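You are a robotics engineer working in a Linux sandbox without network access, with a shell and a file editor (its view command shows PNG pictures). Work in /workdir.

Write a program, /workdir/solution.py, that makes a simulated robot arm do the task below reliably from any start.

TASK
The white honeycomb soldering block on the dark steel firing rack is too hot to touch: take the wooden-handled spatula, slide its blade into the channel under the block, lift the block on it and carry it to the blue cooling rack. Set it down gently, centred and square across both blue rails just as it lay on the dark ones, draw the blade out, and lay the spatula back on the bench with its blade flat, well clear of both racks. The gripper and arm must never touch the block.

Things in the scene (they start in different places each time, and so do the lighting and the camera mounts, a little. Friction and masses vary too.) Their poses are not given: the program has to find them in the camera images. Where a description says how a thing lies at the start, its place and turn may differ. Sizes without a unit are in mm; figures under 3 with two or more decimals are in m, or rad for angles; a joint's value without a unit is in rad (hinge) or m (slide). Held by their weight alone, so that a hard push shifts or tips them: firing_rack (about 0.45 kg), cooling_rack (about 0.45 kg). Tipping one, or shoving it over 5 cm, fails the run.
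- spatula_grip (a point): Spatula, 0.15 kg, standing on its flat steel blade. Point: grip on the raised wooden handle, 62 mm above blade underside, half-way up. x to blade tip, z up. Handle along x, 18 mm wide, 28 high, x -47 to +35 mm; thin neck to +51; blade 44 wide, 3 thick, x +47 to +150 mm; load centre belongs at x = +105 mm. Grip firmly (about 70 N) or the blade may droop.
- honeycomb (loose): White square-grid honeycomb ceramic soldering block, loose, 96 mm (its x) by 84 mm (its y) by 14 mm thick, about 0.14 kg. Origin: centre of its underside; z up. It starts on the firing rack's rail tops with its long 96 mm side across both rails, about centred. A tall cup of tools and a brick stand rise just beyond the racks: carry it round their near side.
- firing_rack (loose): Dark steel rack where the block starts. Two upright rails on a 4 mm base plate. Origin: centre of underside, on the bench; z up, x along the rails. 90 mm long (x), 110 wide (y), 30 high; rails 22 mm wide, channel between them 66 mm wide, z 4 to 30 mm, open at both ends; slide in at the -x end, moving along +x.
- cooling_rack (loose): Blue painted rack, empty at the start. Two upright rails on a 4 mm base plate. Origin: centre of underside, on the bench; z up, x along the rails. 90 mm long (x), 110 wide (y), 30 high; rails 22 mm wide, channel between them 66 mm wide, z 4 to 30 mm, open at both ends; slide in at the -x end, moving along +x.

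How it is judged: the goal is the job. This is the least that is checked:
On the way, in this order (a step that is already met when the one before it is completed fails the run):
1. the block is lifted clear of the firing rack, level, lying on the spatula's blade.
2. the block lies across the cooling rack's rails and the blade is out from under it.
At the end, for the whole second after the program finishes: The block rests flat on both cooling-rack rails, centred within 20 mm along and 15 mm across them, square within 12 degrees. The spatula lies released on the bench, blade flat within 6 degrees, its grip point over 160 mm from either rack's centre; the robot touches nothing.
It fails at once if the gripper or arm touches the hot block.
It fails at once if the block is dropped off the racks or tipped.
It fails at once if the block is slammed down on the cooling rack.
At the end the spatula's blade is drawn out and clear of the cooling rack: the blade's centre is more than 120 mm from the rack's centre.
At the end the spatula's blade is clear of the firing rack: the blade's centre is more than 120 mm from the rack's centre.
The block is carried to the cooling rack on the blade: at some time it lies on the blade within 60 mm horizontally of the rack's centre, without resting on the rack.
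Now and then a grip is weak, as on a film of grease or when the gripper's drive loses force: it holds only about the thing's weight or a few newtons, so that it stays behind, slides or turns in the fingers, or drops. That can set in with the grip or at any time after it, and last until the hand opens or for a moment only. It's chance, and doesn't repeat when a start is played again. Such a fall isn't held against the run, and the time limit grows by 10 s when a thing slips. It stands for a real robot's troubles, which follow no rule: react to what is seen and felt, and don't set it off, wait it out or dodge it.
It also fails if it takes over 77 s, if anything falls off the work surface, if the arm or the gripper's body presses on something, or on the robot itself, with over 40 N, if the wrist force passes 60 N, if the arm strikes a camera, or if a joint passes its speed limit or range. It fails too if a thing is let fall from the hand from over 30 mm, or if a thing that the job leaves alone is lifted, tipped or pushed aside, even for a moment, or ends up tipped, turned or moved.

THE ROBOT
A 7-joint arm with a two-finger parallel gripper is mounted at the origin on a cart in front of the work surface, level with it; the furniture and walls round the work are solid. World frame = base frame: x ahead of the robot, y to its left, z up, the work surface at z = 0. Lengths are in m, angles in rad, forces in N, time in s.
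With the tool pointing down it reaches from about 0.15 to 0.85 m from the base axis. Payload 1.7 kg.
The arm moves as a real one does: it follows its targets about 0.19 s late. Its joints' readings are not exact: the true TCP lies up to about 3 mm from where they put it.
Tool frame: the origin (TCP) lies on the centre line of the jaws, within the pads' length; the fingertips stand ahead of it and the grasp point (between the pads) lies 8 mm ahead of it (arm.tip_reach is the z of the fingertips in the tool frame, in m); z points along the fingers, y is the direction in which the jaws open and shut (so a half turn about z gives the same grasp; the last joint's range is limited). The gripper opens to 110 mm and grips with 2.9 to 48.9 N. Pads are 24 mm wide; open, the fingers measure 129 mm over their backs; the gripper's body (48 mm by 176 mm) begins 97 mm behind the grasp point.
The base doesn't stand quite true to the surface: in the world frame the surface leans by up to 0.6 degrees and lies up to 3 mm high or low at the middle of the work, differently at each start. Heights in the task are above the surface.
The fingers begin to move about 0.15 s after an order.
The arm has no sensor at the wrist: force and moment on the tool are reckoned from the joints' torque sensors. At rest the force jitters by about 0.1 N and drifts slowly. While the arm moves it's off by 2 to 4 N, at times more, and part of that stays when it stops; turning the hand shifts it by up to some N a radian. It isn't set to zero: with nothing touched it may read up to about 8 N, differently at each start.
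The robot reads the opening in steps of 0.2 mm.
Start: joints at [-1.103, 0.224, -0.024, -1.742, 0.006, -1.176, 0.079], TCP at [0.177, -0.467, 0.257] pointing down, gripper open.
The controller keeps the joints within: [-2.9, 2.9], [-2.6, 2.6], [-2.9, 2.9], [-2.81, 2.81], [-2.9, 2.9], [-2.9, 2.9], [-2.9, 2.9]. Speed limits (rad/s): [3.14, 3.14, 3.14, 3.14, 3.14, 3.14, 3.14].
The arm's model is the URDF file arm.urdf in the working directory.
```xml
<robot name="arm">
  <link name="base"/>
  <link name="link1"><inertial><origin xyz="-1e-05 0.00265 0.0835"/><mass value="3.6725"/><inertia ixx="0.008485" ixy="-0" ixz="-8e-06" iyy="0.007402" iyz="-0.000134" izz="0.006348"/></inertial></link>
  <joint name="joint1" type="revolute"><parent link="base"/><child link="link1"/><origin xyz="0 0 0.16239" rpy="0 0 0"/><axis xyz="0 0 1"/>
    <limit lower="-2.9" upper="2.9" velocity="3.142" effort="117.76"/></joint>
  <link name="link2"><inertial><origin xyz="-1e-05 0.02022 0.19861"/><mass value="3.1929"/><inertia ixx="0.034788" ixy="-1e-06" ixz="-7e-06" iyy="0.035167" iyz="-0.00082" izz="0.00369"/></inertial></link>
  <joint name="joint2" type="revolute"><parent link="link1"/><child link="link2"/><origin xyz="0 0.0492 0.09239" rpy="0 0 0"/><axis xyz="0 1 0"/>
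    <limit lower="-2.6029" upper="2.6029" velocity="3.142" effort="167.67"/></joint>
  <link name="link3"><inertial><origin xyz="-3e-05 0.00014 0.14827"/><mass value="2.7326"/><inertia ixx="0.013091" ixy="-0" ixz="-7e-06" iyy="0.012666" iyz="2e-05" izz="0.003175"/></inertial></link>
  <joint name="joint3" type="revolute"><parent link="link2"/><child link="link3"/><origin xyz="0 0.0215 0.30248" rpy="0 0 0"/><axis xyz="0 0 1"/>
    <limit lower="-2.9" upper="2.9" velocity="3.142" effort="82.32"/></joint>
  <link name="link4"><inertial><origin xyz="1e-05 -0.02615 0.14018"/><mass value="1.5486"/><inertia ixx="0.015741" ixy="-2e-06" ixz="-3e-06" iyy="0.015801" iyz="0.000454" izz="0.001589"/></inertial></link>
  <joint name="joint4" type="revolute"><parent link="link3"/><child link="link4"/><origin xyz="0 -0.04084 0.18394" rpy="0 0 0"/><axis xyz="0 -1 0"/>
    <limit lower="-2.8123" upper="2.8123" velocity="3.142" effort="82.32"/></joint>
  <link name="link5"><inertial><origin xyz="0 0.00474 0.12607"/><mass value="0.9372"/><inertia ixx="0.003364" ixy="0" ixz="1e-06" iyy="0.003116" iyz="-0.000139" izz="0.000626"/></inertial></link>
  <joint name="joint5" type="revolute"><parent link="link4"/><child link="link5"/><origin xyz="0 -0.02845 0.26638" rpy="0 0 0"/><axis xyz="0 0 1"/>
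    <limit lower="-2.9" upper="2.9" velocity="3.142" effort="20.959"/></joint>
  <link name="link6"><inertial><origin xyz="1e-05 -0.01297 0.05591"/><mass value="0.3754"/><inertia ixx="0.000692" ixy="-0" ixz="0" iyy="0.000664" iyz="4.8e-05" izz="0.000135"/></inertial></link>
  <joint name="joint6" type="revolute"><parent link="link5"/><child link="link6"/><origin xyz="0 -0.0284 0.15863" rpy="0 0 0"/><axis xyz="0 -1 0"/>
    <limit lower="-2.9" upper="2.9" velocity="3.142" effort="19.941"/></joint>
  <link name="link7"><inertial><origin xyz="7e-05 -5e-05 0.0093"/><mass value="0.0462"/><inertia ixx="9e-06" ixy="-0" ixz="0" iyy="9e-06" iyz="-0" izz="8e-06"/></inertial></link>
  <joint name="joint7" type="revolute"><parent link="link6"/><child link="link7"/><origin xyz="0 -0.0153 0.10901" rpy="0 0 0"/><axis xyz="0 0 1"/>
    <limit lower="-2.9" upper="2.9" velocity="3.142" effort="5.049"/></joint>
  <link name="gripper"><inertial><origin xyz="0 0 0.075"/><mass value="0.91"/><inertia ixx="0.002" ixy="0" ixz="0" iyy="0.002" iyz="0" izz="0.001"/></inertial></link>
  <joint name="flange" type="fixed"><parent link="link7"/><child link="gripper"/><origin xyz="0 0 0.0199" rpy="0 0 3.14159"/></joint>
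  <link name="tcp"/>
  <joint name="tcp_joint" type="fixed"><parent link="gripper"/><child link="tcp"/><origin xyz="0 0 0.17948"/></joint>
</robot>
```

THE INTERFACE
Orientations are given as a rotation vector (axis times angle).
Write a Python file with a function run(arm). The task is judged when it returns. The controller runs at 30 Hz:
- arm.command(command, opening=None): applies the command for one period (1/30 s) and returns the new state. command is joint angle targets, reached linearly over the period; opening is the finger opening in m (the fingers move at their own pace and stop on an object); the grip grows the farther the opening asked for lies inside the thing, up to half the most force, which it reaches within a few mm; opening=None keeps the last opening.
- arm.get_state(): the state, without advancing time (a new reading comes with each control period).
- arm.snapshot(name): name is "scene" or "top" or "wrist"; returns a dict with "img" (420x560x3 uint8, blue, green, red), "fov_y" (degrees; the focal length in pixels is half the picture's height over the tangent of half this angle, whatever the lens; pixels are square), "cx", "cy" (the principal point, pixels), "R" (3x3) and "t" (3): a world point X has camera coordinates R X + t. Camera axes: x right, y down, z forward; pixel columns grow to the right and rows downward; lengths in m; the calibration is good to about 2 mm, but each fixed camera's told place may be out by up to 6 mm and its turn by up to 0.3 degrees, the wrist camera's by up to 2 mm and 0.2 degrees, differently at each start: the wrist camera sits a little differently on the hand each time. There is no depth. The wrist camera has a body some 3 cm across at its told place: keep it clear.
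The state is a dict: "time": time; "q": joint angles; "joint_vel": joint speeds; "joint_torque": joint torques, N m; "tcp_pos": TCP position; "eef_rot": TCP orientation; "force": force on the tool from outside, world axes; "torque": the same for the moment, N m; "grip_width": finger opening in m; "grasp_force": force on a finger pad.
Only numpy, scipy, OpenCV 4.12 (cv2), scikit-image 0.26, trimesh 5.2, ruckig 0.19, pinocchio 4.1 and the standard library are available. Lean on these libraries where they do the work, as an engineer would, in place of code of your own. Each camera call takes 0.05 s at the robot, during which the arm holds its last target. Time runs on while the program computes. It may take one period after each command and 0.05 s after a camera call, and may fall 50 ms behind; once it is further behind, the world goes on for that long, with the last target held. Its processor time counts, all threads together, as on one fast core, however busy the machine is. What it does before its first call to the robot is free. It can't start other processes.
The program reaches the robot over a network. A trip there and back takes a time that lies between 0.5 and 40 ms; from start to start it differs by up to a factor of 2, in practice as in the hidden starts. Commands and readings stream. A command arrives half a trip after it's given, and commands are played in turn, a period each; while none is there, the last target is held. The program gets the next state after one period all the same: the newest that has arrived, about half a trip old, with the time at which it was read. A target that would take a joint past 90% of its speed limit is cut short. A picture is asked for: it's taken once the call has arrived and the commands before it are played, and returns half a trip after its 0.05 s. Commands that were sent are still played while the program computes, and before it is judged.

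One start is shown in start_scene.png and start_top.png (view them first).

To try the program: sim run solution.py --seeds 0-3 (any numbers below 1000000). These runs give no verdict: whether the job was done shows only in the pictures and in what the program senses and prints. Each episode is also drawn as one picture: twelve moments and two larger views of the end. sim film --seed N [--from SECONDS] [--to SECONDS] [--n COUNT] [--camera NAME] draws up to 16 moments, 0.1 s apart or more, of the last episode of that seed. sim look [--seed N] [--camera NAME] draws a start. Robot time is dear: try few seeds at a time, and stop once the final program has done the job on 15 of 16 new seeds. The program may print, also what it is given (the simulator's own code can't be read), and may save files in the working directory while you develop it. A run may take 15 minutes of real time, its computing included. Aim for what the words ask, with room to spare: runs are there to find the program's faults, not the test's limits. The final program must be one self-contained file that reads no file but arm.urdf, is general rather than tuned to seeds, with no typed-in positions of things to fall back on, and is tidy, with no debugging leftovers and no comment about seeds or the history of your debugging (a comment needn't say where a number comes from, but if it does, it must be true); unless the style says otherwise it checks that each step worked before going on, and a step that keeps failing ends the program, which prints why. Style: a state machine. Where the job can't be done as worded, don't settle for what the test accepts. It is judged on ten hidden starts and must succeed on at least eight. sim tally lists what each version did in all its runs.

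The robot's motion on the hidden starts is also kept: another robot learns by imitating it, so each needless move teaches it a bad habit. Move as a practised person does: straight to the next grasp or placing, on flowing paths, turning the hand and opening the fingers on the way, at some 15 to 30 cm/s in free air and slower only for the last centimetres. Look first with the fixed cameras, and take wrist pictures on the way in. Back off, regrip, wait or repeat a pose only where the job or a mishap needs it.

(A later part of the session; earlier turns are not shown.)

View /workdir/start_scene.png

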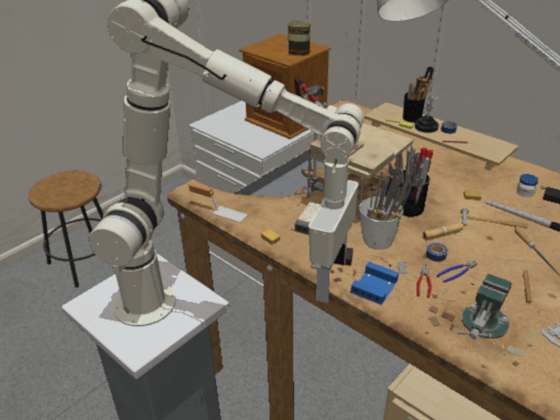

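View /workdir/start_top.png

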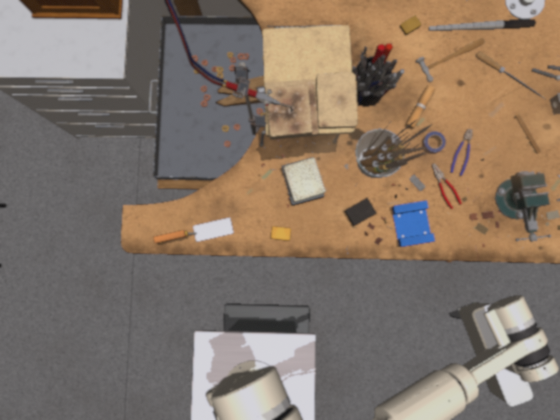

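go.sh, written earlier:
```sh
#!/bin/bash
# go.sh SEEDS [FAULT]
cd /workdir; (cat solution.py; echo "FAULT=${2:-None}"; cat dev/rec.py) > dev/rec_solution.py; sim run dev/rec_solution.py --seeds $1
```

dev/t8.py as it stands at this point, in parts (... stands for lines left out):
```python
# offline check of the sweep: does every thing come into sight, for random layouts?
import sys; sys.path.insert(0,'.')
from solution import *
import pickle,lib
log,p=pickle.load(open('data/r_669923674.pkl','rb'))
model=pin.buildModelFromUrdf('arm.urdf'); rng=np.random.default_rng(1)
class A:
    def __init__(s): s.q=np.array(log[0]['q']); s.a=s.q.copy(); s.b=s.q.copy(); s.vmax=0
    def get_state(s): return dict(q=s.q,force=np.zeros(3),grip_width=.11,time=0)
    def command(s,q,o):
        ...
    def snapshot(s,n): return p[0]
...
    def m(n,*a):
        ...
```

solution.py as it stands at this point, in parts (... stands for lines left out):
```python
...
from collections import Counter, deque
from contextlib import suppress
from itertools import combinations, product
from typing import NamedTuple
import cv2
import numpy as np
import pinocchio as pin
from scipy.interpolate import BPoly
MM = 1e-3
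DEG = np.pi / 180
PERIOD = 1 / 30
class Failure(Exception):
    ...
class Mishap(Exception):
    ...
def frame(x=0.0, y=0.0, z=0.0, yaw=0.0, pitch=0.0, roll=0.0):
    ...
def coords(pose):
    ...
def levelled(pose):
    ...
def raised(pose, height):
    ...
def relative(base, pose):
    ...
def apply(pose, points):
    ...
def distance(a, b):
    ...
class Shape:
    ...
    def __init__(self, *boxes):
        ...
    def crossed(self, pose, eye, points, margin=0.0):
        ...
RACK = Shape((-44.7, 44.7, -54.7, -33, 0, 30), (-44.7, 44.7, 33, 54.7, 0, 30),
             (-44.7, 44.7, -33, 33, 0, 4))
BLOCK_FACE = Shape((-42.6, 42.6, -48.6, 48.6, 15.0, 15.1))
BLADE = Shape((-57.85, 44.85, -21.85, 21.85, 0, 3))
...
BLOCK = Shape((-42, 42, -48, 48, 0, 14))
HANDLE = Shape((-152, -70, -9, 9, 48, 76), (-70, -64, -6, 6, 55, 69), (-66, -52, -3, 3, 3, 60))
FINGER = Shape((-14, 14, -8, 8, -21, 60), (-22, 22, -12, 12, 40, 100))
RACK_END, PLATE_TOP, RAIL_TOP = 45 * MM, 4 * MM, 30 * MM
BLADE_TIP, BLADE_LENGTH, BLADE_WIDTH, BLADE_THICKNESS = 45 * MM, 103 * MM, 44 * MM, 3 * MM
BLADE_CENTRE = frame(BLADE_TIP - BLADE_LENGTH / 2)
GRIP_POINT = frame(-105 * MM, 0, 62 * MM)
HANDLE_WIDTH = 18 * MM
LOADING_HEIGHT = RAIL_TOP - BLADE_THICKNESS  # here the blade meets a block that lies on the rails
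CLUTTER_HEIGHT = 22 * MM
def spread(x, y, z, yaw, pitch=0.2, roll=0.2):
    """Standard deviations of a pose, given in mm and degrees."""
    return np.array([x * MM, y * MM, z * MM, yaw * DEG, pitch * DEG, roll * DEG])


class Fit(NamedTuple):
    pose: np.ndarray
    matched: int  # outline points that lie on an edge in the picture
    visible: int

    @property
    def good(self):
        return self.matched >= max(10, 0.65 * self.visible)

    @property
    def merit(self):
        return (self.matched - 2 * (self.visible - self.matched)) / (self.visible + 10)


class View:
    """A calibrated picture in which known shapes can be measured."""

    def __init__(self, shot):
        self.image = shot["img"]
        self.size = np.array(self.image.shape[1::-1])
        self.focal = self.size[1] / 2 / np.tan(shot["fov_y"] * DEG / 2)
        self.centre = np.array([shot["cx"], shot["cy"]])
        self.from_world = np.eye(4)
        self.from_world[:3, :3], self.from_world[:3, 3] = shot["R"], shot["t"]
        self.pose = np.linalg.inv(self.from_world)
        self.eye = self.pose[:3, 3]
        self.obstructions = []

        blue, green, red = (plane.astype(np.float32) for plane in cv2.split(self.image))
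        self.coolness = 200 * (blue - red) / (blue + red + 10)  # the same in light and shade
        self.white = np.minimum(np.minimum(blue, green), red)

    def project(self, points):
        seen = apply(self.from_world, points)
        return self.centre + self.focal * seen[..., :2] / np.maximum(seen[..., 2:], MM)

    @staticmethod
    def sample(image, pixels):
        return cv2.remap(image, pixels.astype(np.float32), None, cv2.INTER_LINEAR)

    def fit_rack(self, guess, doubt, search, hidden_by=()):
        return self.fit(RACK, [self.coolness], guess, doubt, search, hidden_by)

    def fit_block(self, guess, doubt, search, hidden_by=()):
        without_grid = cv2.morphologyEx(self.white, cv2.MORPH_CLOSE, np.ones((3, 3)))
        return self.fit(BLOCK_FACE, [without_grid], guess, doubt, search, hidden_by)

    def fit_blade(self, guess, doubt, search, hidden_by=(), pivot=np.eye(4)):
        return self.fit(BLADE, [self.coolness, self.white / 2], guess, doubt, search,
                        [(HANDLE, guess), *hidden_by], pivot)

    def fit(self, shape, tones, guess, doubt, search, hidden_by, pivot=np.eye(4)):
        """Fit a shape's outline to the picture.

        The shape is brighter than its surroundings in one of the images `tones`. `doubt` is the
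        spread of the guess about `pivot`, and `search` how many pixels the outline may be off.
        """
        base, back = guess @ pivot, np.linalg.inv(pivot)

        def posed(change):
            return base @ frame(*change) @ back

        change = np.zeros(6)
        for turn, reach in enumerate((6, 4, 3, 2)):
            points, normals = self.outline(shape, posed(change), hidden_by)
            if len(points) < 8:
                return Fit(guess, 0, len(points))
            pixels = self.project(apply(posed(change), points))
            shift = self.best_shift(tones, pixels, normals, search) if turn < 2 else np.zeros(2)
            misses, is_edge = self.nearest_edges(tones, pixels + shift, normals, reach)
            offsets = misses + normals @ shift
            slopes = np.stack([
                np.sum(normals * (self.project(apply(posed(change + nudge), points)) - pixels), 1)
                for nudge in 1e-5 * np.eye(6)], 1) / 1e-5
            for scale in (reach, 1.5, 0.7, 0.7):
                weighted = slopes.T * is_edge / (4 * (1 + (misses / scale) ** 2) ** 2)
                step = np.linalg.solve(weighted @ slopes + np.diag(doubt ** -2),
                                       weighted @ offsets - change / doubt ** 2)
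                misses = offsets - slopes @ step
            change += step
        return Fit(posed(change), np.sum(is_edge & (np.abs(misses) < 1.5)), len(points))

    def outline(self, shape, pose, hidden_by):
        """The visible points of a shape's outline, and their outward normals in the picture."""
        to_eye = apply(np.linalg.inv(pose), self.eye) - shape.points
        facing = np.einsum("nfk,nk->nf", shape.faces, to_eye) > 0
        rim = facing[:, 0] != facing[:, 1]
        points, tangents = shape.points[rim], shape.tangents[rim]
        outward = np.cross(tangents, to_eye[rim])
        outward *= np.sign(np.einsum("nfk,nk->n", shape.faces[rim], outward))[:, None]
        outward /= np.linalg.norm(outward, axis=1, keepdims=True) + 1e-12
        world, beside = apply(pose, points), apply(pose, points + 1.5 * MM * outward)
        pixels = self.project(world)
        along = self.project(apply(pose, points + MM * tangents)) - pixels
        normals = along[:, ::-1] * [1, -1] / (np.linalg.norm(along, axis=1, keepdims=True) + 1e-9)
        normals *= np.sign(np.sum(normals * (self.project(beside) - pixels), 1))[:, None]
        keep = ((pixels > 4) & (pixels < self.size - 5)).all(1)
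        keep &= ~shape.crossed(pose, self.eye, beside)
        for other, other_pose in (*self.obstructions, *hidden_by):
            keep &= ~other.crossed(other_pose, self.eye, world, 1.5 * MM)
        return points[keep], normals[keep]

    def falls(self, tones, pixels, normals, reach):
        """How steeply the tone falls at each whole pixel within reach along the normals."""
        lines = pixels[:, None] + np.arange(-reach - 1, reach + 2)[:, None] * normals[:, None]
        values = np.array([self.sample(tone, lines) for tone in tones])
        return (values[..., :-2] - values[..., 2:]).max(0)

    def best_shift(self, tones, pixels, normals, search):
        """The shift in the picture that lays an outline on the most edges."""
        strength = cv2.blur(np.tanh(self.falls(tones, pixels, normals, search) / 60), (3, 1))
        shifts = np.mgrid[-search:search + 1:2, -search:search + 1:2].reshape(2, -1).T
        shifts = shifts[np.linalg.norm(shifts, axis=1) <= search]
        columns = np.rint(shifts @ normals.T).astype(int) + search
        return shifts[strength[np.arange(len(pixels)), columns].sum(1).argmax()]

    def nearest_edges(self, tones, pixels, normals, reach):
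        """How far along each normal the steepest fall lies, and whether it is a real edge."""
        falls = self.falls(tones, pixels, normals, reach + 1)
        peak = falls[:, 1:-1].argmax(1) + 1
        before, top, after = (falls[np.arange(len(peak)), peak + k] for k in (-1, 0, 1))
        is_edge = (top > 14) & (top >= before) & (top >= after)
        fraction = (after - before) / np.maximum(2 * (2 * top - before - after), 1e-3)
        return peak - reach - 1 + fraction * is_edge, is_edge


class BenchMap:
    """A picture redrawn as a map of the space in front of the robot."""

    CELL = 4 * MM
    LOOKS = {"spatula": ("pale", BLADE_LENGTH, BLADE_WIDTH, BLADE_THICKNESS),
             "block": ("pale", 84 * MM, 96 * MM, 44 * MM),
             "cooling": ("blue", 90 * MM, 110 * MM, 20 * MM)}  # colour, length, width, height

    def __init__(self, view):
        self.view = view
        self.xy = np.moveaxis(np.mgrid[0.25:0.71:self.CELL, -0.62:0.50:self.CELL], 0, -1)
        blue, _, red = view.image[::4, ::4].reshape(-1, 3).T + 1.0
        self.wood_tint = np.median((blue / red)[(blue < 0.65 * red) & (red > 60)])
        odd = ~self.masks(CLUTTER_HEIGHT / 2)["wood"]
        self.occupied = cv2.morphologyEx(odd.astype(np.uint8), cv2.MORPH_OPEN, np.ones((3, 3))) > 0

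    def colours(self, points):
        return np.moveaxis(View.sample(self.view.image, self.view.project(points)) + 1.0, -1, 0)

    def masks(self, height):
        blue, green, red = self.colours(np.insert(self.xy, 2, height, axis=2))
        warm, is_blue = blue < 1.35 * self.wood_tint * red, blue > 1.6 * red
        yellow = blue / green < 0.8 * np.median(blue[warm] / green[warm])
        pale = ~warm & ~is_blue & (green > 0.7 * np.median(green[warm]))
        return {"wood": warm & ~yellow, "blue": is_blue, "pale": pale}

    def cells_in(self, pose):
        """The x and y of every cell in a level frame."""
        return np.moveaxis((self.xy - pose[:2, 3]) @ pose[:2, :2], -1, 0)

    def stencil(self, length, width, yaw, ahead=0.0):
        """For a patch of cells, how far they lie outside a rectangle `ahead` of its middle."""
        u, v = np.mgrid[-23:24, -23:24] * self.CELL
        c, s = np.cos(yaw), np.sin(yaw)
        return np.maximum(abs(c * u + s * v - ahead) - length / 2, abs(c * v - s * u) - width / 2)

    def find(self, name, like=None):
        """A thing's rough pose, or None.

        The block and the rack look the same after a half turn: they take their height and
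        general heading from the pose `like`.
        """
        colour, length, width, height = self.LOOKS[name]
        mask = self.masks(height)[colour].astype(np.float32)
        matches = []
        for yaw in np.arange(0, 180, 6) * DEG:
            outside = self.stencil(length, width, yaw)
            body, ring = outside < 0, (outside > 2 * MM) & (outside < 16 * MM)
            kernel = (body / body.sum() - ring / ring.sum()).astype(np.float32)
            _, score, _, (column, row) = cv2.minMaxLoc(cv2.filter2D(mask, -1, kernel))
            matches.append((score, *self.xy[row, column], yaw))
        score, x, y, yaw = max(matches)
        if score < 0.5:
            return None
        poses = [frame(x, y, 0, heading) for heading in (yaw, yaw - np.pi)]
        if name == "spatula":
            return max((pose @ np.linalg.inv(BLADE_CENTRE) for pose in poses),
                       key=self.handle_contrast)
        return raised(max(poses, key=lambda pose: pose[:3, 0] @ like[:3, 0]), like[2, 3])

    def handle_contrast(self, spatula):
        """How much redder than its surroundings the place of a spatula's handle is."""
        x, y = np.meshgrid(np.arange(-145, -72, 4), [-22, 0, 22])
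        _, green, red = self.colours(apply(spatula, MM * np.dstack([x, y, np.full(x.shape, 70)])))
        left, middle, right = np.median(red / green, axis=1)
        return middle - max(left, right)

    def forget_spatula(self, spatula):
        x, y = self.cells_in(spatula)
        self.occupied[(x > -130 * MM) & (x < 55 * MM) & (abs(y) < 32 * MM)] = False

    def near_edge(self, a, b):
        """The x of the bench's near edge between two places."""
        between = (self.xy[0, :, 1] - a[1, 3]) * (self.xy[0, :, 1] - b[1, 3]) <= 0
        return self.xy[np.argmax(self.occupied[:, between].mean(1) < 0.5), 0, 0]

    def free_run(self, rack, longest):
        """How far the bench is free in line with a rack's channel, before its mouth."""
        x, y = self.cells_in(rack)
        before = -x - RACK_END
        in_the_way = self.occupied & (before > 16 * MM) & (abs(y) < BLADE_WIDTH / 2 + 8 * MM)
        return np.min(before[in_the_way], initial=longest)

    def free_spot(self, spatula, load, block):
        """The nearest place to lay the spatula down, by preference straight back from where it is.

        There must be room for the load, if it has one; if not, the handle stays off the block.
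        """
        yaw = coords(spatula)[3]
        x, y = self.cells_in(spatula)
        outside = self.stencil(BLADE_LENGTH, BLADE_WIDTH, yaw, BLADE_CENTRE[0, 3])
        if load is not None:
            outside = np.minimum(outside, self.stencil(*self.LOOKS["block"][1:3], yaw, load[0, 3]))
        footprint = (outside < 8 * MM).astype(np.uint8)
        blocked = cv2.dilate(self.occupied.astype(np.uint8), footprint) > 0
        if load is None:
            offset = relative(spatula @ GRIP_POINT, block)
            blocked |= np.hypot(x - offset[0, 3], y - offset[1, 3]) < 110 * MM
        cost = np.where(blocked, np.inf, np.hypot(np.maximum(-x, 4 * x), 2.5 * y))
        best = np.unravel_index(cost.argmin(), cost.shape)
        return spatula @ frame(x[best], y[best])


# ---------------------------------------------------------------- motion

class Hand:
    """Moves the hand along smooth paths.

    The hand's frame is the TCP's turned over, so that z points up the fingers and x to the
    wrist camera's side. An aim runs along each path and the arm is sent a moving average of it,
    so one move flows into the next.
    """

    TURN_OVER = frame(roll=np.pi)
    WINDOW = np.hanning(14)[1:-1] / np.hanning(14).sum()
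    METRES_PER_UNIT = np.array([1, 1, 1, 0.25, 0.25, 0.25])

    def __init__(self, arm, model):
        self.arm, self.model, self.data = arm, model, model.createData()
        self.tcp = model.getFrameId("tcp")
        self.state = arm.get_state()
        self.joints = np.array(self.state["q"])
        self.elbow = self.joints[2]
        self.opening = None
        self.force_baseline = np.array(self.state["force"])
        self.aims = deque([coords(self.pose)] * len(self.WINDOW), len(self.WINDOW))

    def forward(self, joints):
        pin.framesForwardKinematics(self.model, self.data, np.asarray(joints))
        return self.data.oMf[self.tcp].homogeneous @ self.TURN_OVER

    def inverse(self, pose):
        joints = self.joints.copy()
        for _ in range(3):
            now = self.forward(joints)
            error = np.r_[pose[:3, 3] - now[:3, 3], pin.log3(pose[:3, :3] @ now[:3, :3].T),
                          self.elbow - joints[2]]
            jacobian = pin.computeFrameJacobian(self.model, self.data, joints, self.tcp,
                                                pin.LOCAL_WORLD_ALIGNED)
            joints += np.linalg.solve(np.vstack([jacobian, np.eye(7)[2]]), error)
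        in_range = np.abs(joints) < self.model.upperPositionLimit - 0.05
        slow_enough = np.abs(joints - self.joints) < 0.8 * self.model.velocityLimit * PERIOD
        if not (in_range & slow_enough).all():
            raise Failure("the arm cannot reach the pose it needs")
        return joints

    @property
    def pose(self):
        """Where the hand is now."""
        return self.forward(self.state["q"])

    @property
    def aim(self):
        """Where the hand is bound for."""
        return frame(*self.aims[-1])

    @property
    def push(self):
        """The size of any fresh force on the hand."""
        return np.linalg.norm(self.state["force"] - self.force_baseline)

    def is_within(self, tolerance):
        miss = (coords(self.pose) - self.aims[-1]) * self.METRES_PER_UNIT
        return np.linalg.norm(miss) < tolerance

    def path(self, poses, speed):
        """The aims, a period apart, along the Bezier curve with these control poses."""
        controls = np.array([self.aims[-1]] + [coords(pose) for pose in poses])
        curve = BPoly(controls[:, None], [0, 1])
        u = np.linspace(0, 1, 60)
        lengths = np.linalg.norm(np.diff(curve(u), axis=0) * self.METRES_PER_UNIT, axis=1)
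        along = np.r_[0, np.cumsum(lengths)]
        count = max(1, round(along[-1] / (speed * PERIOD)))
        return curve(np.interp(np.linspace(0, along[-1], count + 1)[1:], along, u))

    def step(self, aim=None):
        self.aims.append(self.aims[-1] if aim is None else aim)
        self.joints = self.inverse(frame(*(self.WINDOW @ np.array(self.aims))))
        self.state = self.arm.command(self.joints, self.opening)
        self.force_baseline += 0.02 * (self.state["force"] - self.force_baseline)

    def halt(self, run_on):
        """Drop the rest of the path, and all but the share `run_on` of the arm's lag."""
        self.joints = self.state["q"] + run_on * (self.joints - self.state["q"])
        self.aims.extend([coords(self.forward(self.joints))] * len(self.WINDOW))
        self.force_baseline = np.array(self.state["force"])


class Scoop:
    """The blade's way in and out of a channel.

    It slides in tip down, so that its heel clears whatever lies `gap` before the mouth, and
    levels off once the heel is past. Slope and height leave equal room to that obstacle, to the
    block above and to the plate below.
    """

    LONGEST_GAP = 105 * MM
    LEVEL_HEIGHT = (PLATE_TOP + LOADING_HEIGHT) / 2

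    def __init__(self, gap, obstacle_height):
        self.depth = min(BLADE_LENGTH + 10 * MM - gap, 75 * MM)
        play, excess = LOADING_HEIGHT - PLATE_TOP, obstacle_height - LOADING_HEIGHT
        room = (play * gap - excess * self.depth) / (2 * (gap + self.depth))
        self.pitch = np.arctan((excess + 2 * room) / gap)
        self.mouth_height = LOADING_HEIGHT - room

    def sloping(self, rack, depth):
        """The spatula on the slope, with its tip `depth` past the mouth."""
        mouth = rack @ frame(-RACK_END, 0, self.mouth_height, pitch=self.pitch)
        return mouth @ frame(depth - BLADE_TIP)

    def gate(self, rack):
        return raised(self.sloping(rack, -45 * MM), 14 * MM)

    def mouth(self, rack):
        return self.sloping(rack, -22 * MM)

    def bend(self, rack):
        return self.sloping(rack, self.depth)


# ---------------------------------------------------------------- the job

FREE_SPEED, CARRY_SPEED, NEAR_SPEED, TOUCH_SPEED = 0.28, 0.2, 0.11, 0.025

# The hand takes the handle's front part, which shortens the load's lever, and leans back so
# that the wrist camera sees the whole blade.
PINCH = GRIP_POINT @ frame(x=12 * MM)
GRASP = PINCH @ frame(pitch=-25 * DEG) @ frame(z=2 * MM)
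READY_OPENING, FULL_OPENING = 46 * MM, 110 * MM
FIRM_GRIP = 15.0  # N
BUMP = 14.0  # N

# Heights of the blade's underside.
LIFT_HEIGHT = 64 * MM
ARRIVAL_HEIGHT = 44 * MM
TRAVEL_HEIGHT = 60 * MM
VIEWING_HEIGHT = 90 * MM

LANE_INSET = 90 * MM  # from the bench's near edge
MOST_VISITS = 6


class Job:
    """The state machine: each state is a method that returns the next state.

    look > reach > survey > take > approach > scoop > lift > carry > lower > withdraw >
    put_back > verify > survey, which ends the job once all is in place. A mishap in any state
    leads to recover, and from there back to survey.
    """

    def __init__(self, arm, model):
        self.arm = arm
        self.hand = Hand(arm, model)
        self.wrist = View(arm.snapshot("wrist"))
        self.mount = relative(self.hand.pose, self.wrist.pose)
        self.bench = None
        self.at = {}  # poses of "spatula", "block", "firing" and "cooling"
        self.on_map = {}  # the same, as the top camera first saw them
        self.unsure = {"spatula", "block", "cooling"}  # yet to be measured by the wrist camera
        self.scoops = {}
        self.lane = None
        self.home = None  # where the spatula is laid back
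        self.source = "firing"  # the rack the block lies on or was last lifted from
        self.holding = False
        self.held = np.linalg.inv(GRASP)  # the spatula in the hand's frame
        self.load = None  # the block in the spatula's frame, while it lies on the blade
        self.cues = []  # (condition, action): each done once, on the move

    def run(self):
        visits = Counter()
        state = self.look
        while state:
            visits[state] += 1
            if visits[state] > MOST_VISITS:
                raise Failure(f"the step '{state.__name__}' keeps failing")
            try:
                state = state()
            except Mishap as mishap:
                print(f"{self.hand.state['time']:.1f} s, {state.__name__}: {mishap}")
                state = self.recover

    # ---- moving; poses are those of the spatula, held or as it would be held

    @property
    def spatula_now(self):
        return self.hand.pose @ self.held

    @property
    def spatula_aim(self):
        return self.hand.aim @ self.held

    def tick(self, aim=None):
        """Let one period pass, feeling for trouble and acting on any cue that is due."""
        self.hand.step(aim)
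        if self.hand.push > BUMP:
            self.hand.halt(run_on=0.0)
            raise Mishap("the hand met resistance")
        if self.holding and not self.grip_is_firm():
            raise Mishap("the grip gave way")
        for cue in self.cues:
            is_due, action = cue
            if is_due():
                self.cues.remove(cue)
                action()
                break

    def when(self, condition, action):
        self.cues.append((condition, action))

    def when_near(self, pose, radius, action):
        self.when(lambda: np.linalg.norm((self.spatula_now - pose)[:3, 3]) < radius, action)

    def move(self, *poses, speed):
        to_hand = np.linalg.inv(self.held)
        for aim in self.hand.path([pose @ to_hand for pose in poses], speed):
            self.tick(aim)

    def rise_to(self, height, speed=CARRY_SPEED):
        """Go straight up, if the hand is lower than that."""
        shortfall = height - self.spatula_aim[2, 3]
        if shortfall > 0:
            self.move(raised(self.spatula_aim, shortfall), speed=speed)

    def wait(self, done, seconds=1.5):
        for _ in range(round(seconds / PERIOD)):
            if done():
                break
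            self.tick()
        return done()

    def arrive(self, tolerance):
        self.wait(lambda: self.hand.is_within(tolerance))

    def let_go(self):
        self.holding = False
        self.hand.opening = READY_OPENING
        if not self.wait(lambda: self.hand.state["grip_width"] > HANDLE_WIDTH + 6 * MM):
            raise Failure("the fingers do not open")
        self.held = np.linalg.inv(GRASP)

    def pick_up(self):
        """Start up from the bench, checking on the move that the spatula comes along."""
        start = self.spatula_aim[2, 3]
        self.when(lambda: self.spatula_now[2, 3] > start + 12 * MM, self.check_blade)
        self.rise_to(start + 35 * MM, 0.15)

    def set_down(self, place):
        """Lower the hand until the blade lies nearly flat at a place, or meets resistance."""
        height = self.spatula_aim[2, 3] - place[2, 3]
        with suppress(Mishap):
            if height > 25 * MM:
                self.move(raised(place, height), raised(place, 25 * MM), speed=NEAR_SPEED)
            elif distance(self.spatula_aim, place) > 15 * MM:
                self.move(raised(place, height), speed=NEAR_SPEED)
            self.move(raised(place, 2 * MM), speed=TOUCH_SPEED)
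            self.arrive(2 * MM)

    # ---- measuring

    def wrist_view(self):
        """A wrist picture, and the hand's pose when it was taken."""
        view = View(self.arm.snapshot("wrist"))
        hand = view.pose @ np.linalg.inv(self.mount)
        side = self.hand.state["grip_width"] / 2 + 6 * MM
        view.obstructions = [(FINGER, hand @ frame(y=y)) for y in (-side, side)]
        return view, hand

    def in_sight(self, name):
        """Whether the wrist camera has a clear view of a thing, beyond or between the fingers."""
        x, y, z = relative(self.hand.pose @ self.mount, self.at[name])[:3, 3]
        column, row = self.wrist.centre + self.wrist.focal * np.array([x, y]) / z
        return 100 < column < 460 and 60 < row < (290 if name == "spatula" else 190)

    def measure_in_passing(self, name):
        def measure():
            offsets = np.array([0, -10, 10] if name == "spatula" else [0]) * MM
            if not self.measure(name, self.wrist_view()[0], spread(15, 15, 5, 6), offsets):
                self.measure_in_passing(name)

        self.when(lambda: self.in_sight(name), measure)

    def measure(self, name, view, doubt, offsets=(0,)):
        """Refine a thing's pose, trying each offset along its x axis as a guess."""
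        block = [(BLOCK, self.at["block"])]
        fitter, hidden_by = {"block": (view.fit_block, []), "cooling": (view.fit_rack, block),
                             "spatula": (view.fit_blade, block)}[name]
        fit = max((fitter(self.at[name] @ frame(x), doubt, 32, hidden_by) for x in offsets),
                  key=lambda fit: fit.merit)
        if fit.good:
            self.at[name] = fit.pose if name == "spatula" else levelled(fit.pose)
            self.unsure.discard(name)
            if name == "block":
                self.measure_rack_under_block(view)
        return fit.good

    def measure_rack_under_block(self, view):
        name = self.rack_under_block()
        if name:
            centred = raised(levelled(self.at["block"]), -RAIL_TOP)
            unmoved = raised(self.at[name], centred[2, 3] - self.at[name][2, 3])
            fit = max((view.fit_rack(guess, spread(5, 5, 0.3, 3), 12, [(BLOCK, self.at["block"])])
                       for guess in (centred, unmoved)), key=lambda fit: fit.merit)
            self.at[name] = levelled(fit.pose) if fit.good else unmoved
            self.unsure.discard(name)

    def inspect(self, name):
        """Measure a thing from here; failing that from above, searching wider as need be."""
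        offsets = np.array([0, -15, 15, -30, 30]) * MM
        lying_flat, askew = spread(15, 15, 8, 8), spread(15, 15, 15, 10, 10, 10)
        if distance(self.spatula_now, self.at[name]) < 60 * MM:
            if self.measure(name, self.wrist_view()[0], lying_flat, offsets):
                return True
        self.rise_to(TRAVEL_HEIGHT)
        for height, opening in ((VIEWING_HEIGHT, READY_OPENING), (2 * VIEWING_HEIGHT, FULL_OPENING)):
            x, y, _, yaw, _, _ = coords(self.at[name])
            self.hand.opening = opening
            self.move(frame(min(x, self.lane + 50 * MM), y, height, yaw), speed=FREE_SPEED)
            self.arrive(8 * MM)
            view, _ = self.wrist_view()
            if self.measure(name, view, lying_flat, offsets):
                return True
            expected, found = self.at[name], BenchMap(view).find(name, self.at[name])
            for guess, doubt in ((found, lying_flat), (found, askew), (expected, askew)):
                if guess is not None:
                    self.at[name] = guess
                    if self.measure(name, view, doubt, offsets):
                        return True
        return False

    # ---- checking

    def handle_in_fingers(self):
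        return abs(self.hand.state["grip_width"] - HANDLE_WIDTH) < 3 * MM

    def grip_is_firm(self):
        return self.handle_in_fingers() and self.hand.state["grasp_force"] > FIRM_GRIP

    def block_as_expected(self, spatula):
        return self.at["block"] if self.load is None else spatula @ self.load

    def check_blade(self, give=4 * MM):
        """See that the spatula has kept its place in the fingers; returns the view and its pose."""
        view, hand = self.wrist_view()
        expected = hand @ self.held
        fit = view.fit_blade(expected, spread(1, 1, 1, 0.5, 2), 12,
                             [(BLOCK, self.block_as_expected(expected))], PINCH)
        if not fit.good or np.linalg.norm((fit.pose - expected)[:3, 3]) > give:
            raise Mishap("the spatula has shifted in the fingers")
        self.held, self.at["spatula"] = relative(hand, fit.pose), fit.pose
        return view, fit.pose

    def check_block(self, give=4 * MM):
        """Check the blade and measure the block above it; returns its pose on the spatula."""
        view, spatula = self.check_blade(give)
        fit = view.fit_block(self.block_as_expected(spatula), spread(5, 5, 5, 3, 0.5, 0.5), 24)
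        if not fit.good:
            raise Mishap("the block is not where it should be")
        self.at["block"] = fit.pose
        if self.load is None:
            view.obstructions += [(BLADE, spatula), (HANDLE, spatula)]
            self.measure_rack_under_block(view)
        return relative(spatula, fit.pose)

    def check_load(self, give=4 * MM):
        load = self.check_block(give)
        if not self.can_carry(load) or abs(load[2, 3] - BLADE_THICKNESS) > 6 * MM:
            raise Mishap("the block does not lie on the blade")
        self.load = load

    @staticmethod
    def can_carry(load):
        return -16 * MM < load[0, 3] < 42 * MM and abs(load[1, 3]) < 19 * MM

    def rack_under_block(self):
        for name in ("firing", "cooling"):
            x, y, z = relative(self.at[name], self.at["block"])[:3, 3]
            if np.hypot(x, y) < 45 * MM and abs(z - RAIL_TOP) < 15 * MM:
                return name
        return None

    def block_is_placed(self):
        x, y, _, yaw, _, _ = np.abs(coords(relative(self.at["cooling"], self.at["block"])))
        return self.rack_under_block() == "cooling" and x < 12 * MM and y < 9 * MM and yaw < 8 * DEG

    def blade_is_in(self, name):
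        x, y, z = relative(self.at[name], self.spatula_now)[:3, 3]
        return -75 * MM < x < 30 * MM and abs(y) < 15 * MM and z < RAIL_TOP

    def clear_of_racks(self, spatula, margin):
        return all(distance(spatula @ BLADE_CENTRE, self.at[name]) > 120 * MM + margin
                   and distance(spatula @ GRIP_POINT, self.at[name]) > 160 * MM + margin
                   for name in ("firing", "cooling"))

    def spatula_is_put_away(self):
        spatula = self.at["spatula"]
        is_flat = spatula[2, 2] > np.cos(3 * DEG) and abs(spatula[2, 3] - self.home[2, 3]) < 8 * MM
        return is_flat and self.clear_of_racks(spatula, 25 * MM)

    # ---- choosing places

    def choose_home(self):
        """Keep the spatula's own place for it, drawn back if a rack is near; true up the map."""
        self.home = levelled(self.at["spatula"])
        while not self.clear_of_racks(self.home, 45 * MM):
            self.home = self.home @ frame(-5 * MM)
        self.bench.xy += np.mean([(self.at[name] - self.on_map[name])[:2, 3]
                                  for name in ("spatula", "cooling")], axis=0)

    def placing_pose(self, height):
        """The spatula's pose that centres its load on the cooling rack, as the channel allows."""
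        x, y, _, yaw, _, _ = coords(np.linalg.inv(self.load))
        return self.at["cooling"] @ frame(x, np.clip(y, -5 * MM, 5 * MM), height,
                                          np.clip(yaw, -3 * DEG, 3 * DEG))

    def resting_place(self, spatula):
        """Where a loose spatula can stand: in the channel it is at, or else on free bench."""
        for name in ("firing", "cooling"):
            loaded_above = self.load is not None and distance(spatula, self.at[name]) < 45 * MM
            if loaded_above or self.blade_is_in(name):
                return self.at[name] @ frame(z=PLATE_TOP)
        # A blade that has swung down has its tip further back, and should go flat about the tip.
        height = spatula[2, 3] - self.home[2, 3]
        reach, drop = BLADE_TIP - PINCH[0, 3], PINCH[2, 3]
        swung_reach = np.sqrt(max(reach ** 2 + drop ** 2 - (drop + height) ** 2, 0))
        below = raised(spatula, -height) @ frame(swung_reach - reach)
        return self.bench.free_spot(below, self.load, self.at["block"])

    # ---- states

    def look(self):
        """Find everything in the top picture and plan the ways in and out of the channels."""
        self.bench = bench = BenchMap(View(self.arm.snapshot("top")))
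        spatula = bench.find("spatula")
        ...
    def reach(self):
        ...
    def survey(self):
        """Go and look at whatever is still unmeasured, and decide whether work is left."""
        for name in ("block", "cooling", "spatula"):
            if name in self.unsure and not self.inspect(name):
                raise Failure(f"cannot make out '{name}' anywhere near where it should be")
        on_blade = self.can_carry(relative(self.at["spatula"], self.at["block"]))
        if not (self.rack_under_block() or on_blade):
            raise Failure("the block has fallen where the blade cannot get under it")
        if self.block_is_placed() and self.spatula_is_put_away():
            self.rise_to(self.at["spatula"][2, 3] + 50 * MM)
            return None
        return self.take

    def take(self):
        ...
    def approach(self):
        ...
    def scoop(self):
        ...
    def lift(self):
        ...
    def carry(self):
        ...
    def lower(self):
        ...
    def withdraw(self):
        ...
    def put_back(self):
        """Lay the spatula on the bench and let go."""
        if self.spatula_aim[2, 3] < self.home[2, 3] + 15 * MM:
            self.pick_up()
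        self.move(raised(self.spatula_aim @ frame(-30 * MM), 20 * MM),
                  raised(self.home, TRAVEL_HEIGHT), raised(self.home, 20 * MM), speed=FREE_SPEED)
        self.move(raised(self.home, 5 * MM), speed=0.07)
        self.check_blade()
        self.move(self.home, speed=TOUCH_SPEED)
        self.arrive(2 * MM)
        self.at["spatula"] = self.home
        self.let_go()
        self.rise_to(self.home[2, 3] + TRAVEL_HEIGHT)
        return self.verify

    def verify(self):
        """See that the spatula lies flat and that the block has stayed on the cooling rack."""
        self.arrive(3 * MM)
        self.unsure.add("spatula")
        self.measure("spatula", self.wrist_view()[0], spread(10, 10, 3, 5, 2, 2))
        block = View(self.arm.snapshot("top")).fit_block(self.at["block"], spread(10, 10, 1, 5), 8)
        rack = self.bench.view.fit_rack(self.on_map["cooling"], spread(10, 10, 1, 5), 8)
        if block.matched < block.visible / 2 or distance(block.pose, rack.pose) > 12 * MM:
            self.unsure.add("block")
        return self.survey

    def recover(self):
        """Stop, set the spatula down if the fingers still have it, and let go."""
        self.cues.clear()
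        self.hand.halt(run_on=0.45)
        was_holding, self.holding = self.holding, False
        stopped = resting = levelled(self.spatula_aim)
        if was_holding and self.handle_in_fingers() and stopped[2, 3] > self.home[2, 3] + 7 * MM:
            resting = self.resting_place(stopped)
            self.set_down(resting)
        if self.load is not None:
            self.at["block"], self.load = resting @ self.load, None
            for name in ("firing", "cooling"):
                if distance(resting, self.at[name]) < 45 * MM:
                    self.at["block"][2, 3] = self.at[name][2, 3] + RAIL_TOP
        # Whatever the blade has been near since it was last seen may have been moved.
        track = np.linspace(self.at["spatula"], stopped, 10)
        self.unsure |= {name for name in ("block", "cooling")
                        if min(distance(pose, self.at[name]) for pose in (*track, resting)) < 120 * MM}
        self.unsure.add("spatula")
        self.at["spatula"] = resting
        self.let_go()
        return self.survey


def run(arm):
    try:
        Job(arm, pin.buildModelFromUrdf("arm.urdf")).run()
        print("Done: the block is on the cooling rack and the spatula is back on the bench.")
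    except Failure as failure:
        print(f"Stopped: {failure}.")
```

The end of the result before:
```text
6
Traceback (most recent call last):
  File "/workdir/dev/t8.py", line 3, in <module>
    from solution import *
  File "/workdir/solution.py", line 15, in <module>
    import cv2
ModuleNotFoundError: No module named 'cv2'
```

```bash
cd /workdir; sed -i "s/sys.path.insert(0,'.')/sys.path[:0]=['.','dev']/" dev/t8.py; python3 dev/t8.py
```

```text
0
[[100. 139. 358. 265. 127. 177. 322. 403. 227. 277. 316. 384.]
 [102. 160. 361. 302. 161. 179. 327. 423. 249. 280. 318. 405.]
 [137. 187. 379. 344. 199. 185. 344. 445. 278. 287. 320. 432.]
 [188. 189. 398. 379. 239. 189. 364. 469. 299. 289. 323. 464.]
 [219. 190. 403. 404. 268. 190. 368. 490. 322. 290. 326. 482.]]
```

```bash
cd /workdir; t(){ echo "=== $*"; dev/go.sh $1 "$2" | grep -v -e printed -e '1 run' -e drawn ; }; t 3 '("carry",0.9,99,0.01789)'; t 9 '("approach",0.9,99,0.01789,1)'; t 4 '("withdraw",0.3,99,0.01789,1)'; t 6 '("put_back",0.5,0.4,0.01792)'; t 7 '("take",0.1,99,0.01789,1)'
```

```text
=== 3 ("carry",0.9,99,0.01789)
seed 3: ran (14.49 s, 0.27 s of it while the program computed)
  peaks (forces smoothed over 0.04 s; joint_speed as a share of its limit): {'wrist_N': 3.87, 'joint_speed': 0.41}
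       FAULT at 10.56
    10.9 s, carry: the grip gave way
    Stopped: the block has fallen where the blade cannot get under it.
    data/r_126455260 minq 0.18 {'firing': 'd8 p9.1 m16.1', 'cooling': 'd8 p9.1 m16.1'}
    on firing [-4.1 -1.1 29.9 | -0.7 0.1 0.1] load [-0.5 -1.6 2.2 | -0.7 0.1 0.0] on cooling None
=== 9 ("approach",0.9,99,0.01789,1)
seed 9: ran (22.02 s, 0.22 s of it while the program computed)
  peaks (forces smoothed over 0.04 s; joint_speed as a share of its limit): {'wrist_N': 4.35, 'joint_speed': 0.39}
       FAULT at 6.01
    6.5 s, approach: the spatula has shifted in the fingers
    Done: the block is on the cooling rack and the spatula is back on the bench.
    data/r_157768448 minq 0.15 {'firing': 'd25 p13.0 m18.3', 'cooling': 'd14 p9.1 m16.6'}
    on firing [-0.9 0.0 29.9 | -3.0 -0.1 -0.1] load [0.4 -1.1 2.8 | -3.0 -0.0 -0.0] on cooling [-1.2 1.1 30.0 | 0.0 -0.0 -0.2]
=== 4 ("withdraw",0.3,99,0.01789,1)
seed 4: ran (25.01 s, 0.2 s of it while the program computed)
  peaks (forces smoothed over 0.04 s; joint_speed as a share of its limit): {'wrist_N': 3.46, 'joint_speed': 0.41}
    5.0 s, approach: the grip gave way
       FAULT at 13.21
    14.1 s, withdraw: the spatula has shifted in the fingers
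    Done: the block is on the cooling rack and the spatula is back on the bench.
    data/r_184143282 minq 0.33 {'firing': 'd8 p9.1 m16.1', 'cooling': 'd8 p9.1 m16.1'}
    on firing [0.2 3.4 30.0 | -0.6 0.0 -0.0] load [-0.0 3.4 2.9 | -0.5 0.0 -0.0] on cooling [-1.2 2.4 30.0 | 0.0 -0.1 -0.1]
=== 6 ("put_back",0.5,0.4,0.01792)
seed 6: ran (26.24 s, 0.24 s of it while the program computed)
  peaks (forces smoothed over 0.04 s; joint_speed as a share of its limit): {'wrist_N': 3.93, 'joint_speed': 0.4}
       FAULT at 13.15
    13.4 s, put_back: the grip gave way
    Done: the block is on the cooling rack and the spatula is back on the bench.
    data/r_209686148 minq 0.31 {'firing': 'd8 p9.1 m16.1', 'cooling': 'd8 p9.1 m16.1'}
    on firing [-3.9 -3.6 30.0 | -3.0 0.0 0.0] load [-0.0 -3.5 2.5 | -3.1 0.0 -0.1] on cooling [-0.1 2.2 30.0 | -0.2 0.1 -0.2]
=== 7 ("take",0.1,99,0.01789,1)
seed 7: ran (20.48 s, 0.22 s of it while the program computed)
  peaks (forces smoothed over 0.04 s; joint_speed as a share of its limit): {'wrist_N': 3.25, 'joint_speed': 0.41}
       FAULT at 4.16
    5.2 s, approach: the spatula has shifted in the fingers
    Done: the block is on the cooling rack and the spatula is back on the bench.
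    data/r_235273595 minq 0.71 {'firing': 'd8 p9.1 m16.1', 'cooling': 'd8 p9.1 m16.1'}
    on firing [-0.3 -1.7 30.0 | -1.6 0.1 0.1] load [0.1 -1.4 2.4 | -1.5 0.2 -0.0] on cooling [-0.5 0.8 30.0 | -0.1 0.5 0.0]
```

```bash
cd /workdir; sed -n '/carry/,$p' data/r_126455260.txt;  sed -n '/put_back/,$p' data/r_209686148.txt | awk '!/pic/ || !s[$2$3]++'; sim film --seed 3 --from 10.6 --to 13.6 --n 12 --camera wrist; sim film --seed 6 --from 13 --to 24 --n 16 --camera scene
```

View /workdir/pics/part_4_3.png

View /workdir/pics/part_5_6.png

```text
9.64 carry
10.89 recover
12.96 survey
    pic 11 block [444.5 -137.2 -1.6 | -78.1 0.1 0.0] 31 / 142
    pic 11 block [442.7 -117.2 -1.7 | -82.3 0.1 0.0] 25 / 142
    pic 11 block [447.3 -150.4 -1.9 | -78.1 0.1 0.0] 39 / 113
    pic 11 block [418.9 -95.0 -4.6 | -80.5 0.1 0.0] 21 / 106
    pic 11 block [453.9 -182.0 -1.8 | -78.3 0.1 0.0] 78 / 78
    pic 12 blade [442.1 -135.4 -5.8 | -82.4 -0.0 0.0] 53 / 53
    pic 12 blade [441.5 -131.2 -5.8 | -82.4 -0.0 0.0] 52 / 64
    pic 12 blade [442.1 -135.6 -5.5 | -82.6 -0.0 0.0] 53 / 53
    pic 12 blade [438.3 -107.1 -5.7 | -82.5 -0.0 0.0] 51 / 57
    pic 12 blade [446.1 -166.6 -5.6 | -82.7 -0.0 -0.0] 24 / 28
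12.64 put_back
13.45 recover
16.38 survey
    pic 13 block [486.3 -354.5 29.1 | -85.2 0.1 -0.2] 140 / 142
    pic 13 rack [484.4 -354.7 -0.9 | -85.0 0.0 0.0] 134 / 134
    pic 14 blade [444.1 20.2 -0.2 | -83.3 0.0 -0.0] 105 / 105
20.32 take
    pic 15 blade [443.8 19.9 0.7 | -83.1 -0.0 0.0] 99 / 99
21.67 put_back
    pic 16 blade [442.0 18.9 16.1 | -83.2 -0.0 -0.2] 100 / 100
    pic 17 blade [413.5 171.1 42.8 | -79.7 0.4 0.2] 100 / 100
24.23 verify
    pic 18 blade [403.9 207.7 0.8 | -78.8 0.3 -0.0] 104 / 104
    pic 19 block [488.2 -360.4 29.1 | -84.7 -0.0 0.0] 142 / 142
    pic 19 rack [486.2 -360.4 -0.1 | -84.0 0.0 0.0] 185 / 188
24.73 survey
picture: /workdir/pics/part_4_3.png
picture: /workdir/pics/part_5_6.png
```

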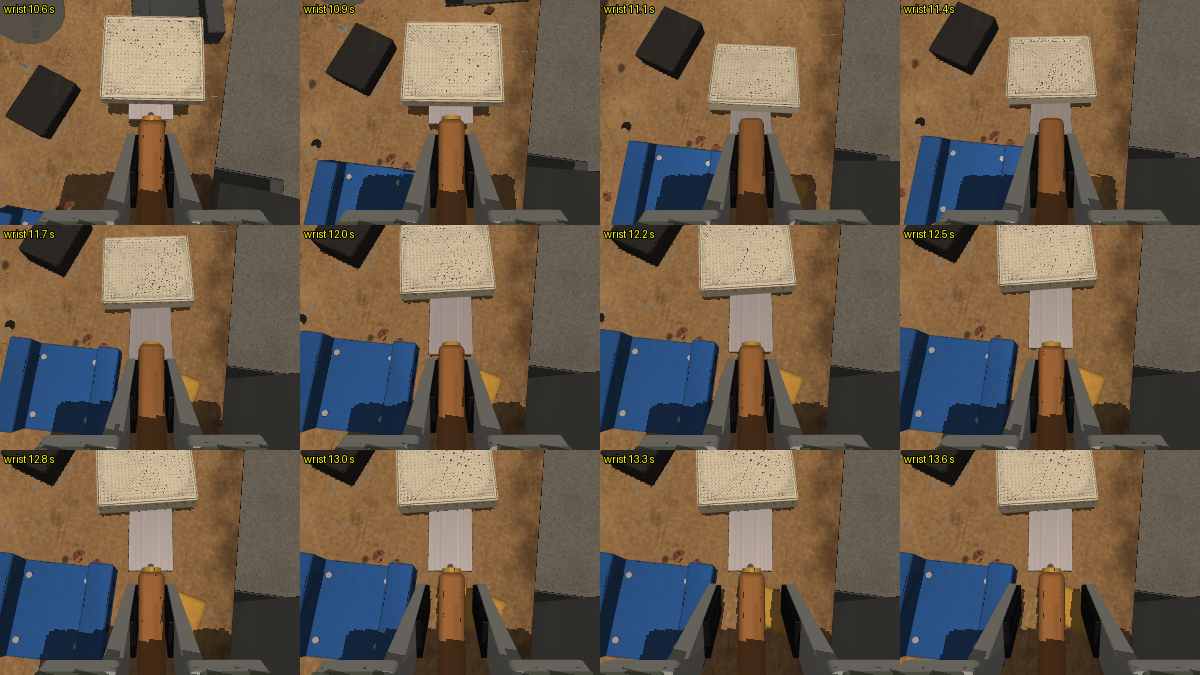

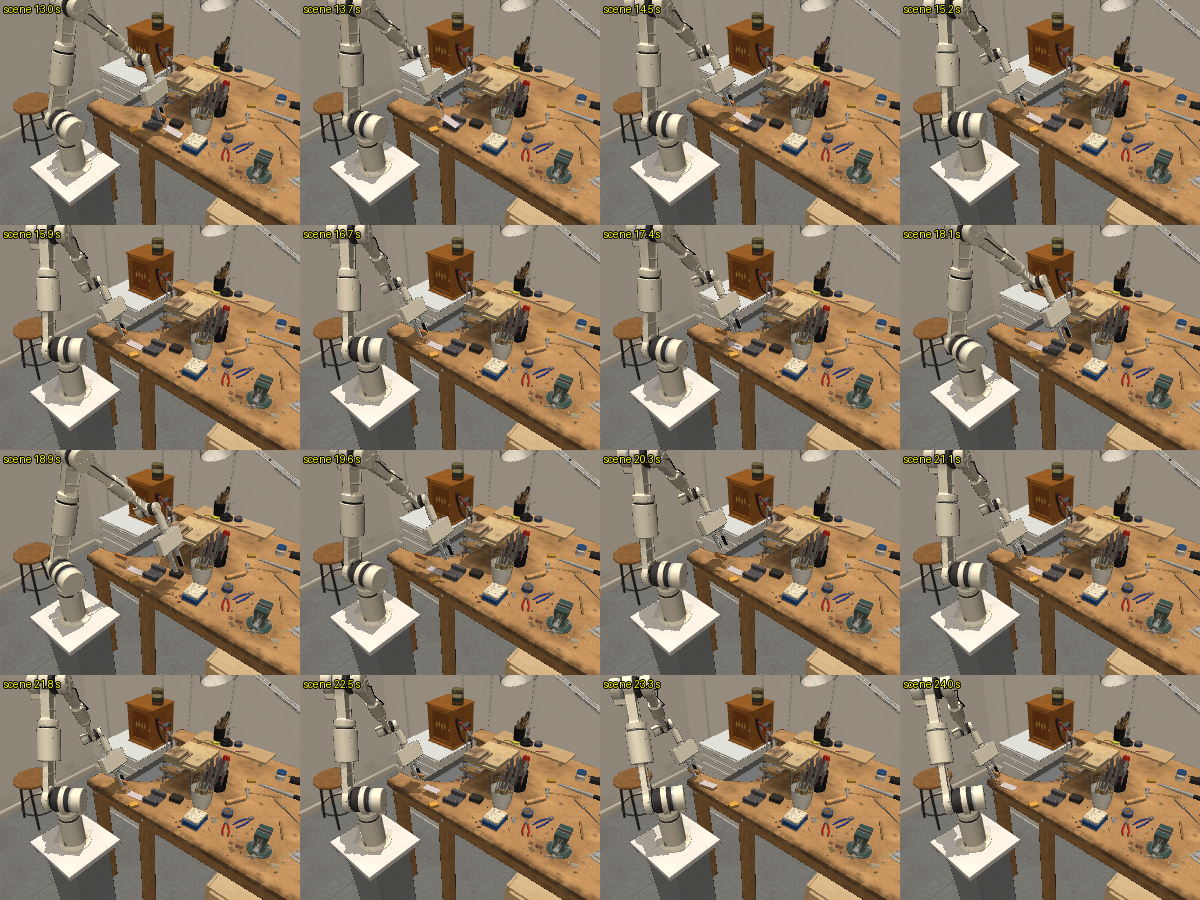

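```bash
cd /workdir; python3 - <<'E'
s=open('solution.py').read()
def rep(a,b):
    global s
    assert s.count(a)==1,(s.count(a),a)
    s=s.replace(a,b)
def between(a,b,new):
    global s
    i=s.index(a); j=s.index(b,i); s=s[:i]+new+s[j:]
between("    def free_spot(","# ---------------------------------------------------------------- motion",'''    def free_spot(self, spatula, load, block):
        """The nearest place to lay the spatula down, by preference in line with it.

        A loaded blade had better go forward, deeper under its load; an empty one back, so that
        a hanging tip trails, and with its handle well away from the block.
        """
        yaw = coords(spatula)[3]
        x, y = self.cells_in(spatula)
        outside = self.stencil(BLADE_LENGTH, BLADE_WIDTH, yaw, BLADE_CENTRE[0, 3])
        if load is None:
            offset = relative(spatula @ GRIP_POINT, block)
            too_hot = np.hypot(x - offset[0, 3], y - offset[1, 3]) < 110 * MM
            cost = np.hypot(np.maximum(-x, 4 * x), 2.5 * y) + too_hot
        else:
            outside = np.minimum(outside, self.stencil(*self.LOOKS["block"][1:3], yaw, load[0, 3]))
            cost = np.hypot(np.maximum(x, -4 * x), 2.5 * y)
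        footprint = (outside < 8 * MM).astype(np.uint8)
        cost[cv2.dilate(self.occupied.astype(np.uint8), footprint) > 0] = np.inf
        best = np.unravel_index(cost.argmin(), cost.shape)
        return spatula @ frame(x[best], y[best])


''')
between("        # A blade that has swung down","    # ---- states",'''        height = spatula[2, 3] - self.home[2, 3]
        below = raised(spatula, -height)
        if self.load is None:
            # A blade that has swung down has its tip further back, and goes flat about the tip.
            reach, drop = BLADE_TIP - PINCH[0, 3], PINCH[2, 3]
            swung_reach = np.sqrt(max(reach ** 2 + drop ** 2 - (drop + height) ** 2, 0))
            below = below @ frame(swung_reach - reach)
        return self.bench.free_spot(below, self.load, self.at["block"])

''')
rep('''        if self.block_is_placed() and self.spatula_is_put_away():
            self.rise_to(self.at["spatula"][2, 3] + 50 * MM)
            return None
        return self.take
''','''        return self.verify if self.block_is_placed() and self.spatula_is_put_away() else self.take
''')
between('''        self.at["spatula"] = self.home
''',"    def recover(self):",'''        self.let_go()
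        self.rise_to(self.home[2, 3] + TRAVEL_HEIGHT)
        self.arrive(10 * MM)
        self.at["spatula"] = self.home
        self.unsure.add("spatula")
        self.measure("spatula", self.wrist_view()[0], spread(10, 10, 3, 5, 2, 2))
        return self.survey

    def verify(self):
        """With the hand clear, see that the block has stayed on the cooling rack."""
        self.rise_to(self.home[2, 3] + TRAVEL_HEIGHT - 5 * MM)
        self.arrive(2 * MM)
        block = View(self.arm.snapshot("top")).fit_block(self.at["block"], spread(10, 10, 1, 5), 8)
        rack = self.bench.view.fit_rack(self.on_map["cooling"], spread(10, 10, 1, 5), 8)
        if block.matched > block.visible / 2 and distance(block.pose, rack.pose) < 12 * MM:
            return None
        return None if self.inspect("block") and self.block_is_placed() else self.survey

''')
between('''        # Whatever the blade has been near''','''        self.unsure.add("spatula")
        self.at["spatula"] = resting''','''        # What the blade has been near may have been moved; going forward it can plough unseen.
        places = [stopped, resting]
        if relative(self.at["spatula"], stopped)[0, 3] > 0:
            places.extend(np.linspace(self.at["spatula"], stopped, 10))
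        self.unsure |= {name for name in ("block", "cooling")
                        if min(distance(place, self.at[name]) for place in places) < 120 * MM}
''')
rep("put_back > verify > survey, which ends the job once all is in place. A mishap in any state\n    leads to recover, and from there back to survey.","put_back > survey > verify. A mishap in any state leads to recover, and from there back to\n    survey, which picks the job up from where things then lie.")
open('solution.py','w').write(s)
E
t(){ echo "=== $*"; dev/go.sh $1 "$2" | grep -v -e printed -e '1 run' -e drawn ; }; t 3 '("carry",0.9,99,0.01789)'; t 1 '("carry",0.7,99,0.01789)'; t 5 '("approach",1.0,0.5,0.025)'; t 11 '("lower",0.1,99,0.01789,1)'
```

```text
=== 3 ("carry",0.9,99,0.01789)
seed 3: ran (22.17 s, 0.21 s of it while the program computed)
  peaks (forces smoothed over 0.04 s; joint_speed as a share of its limit): {'wrist_N': 4.07, 'joint_speed': 0.41}
       FAULT at 10.58
    10.9 s, carry: the grip gave way
    Done: the block is on the cooling rack and the spatula is back on the bench.
    data/r_307406742 minq 0.00 {'firing': 'd8 p9.1 m16.1', 'cooling': 'd8 p9.1 m16.1'}
    on firing [-4.1 -1.1 29.9 | -0.7 0.1 0.1] load [27.8 -1.0 3.2 | 3.1 -0.0 0.0] on cooling [-1.7 0.9 30.0 | 0.1 -0.0 0.2]
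=== 1 ("carry",0.7,99,0.01789)
seed 1: ran (24.18 s, 0.21 s of it while the program computed)
  peaks (forces smoothed over 0.04 s; joint_speed as a share of its limit): {'wrist_N': 3.95, 'joint_speed': 0.4}
       FAULT at 9.68
    10.0 s, carry: the grip gave way
    16.2 s, lower: the spatula has shifted in the fingers
    Done: the block is on the cooling rack and the spatula is back on the bench.
    data/r_332972082 minq 0.00 {'firing': 'd8 p9.1 m16.1', 'cooling': 'd8 p9.1 m16.1'}
    on firing [-4.8 2.3 30.0 | -1.2 0.1 -0.1] load [26.0 0.4 2.1 | -2.5 -0.0 -0.0] on cooling None
=== 5 ("approach",1.0,0.5,0.025)
seed 5: ran (24.61 s, 0.42 s of it while the program computed)
  peaks (forces smoothed over 0.04 s; joint_speed as a share of its limit): {'wrist_N': 3.66, 'joint_speed': 0.41}
       FAULT at 6.20
    6.4 s, approach: the grip gave way
    Done: the block is on the cooling rack and the spatula is back on the bench.
    data/r_358046276 minq 0.07 {'firing': 'd8 p9.1 m16.1', 'cooling': 'd8 p9.1 m16.1'}
    on firing [4.9 1.2 29.9 | -0.6 0.3 -0.1] load [-0.5 0.5 3.1 | -0.5 0.2 0.0] on cooling [-0.6 1.2 30.0 | -0.1 0.5 -0.1]
=== 11 ("lower",0.1,99,0.01789,1)
seed 11: ran (23.42 s, 0.29 s of it while the program computed)
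  peaks (forces smoothed over 0.04 s; joint_speed as a share of its limit): {'wrist_N': 3.39, 'joint_speed': 0.44}
    5.6 s, approach: the spatula has shifted in the fingers
       FAULT at 13.93
    14.9 s, lower: the spatula has shifted in the fingers
    Done: the block is on the cooling rack and the spatula is back on the bench.
    data/r_390621432 minq 0.00 {'firing': 'd8 p9.1 m16.1', 'cooling': 'd8 p9.1 m16.1'}
    on firing [0.7 -1.1 30.0 | 0.7 0.0 0.0] load [4.1 -0.3 2.2 | 0.6 -0.0 -0.0] on cooling None
```

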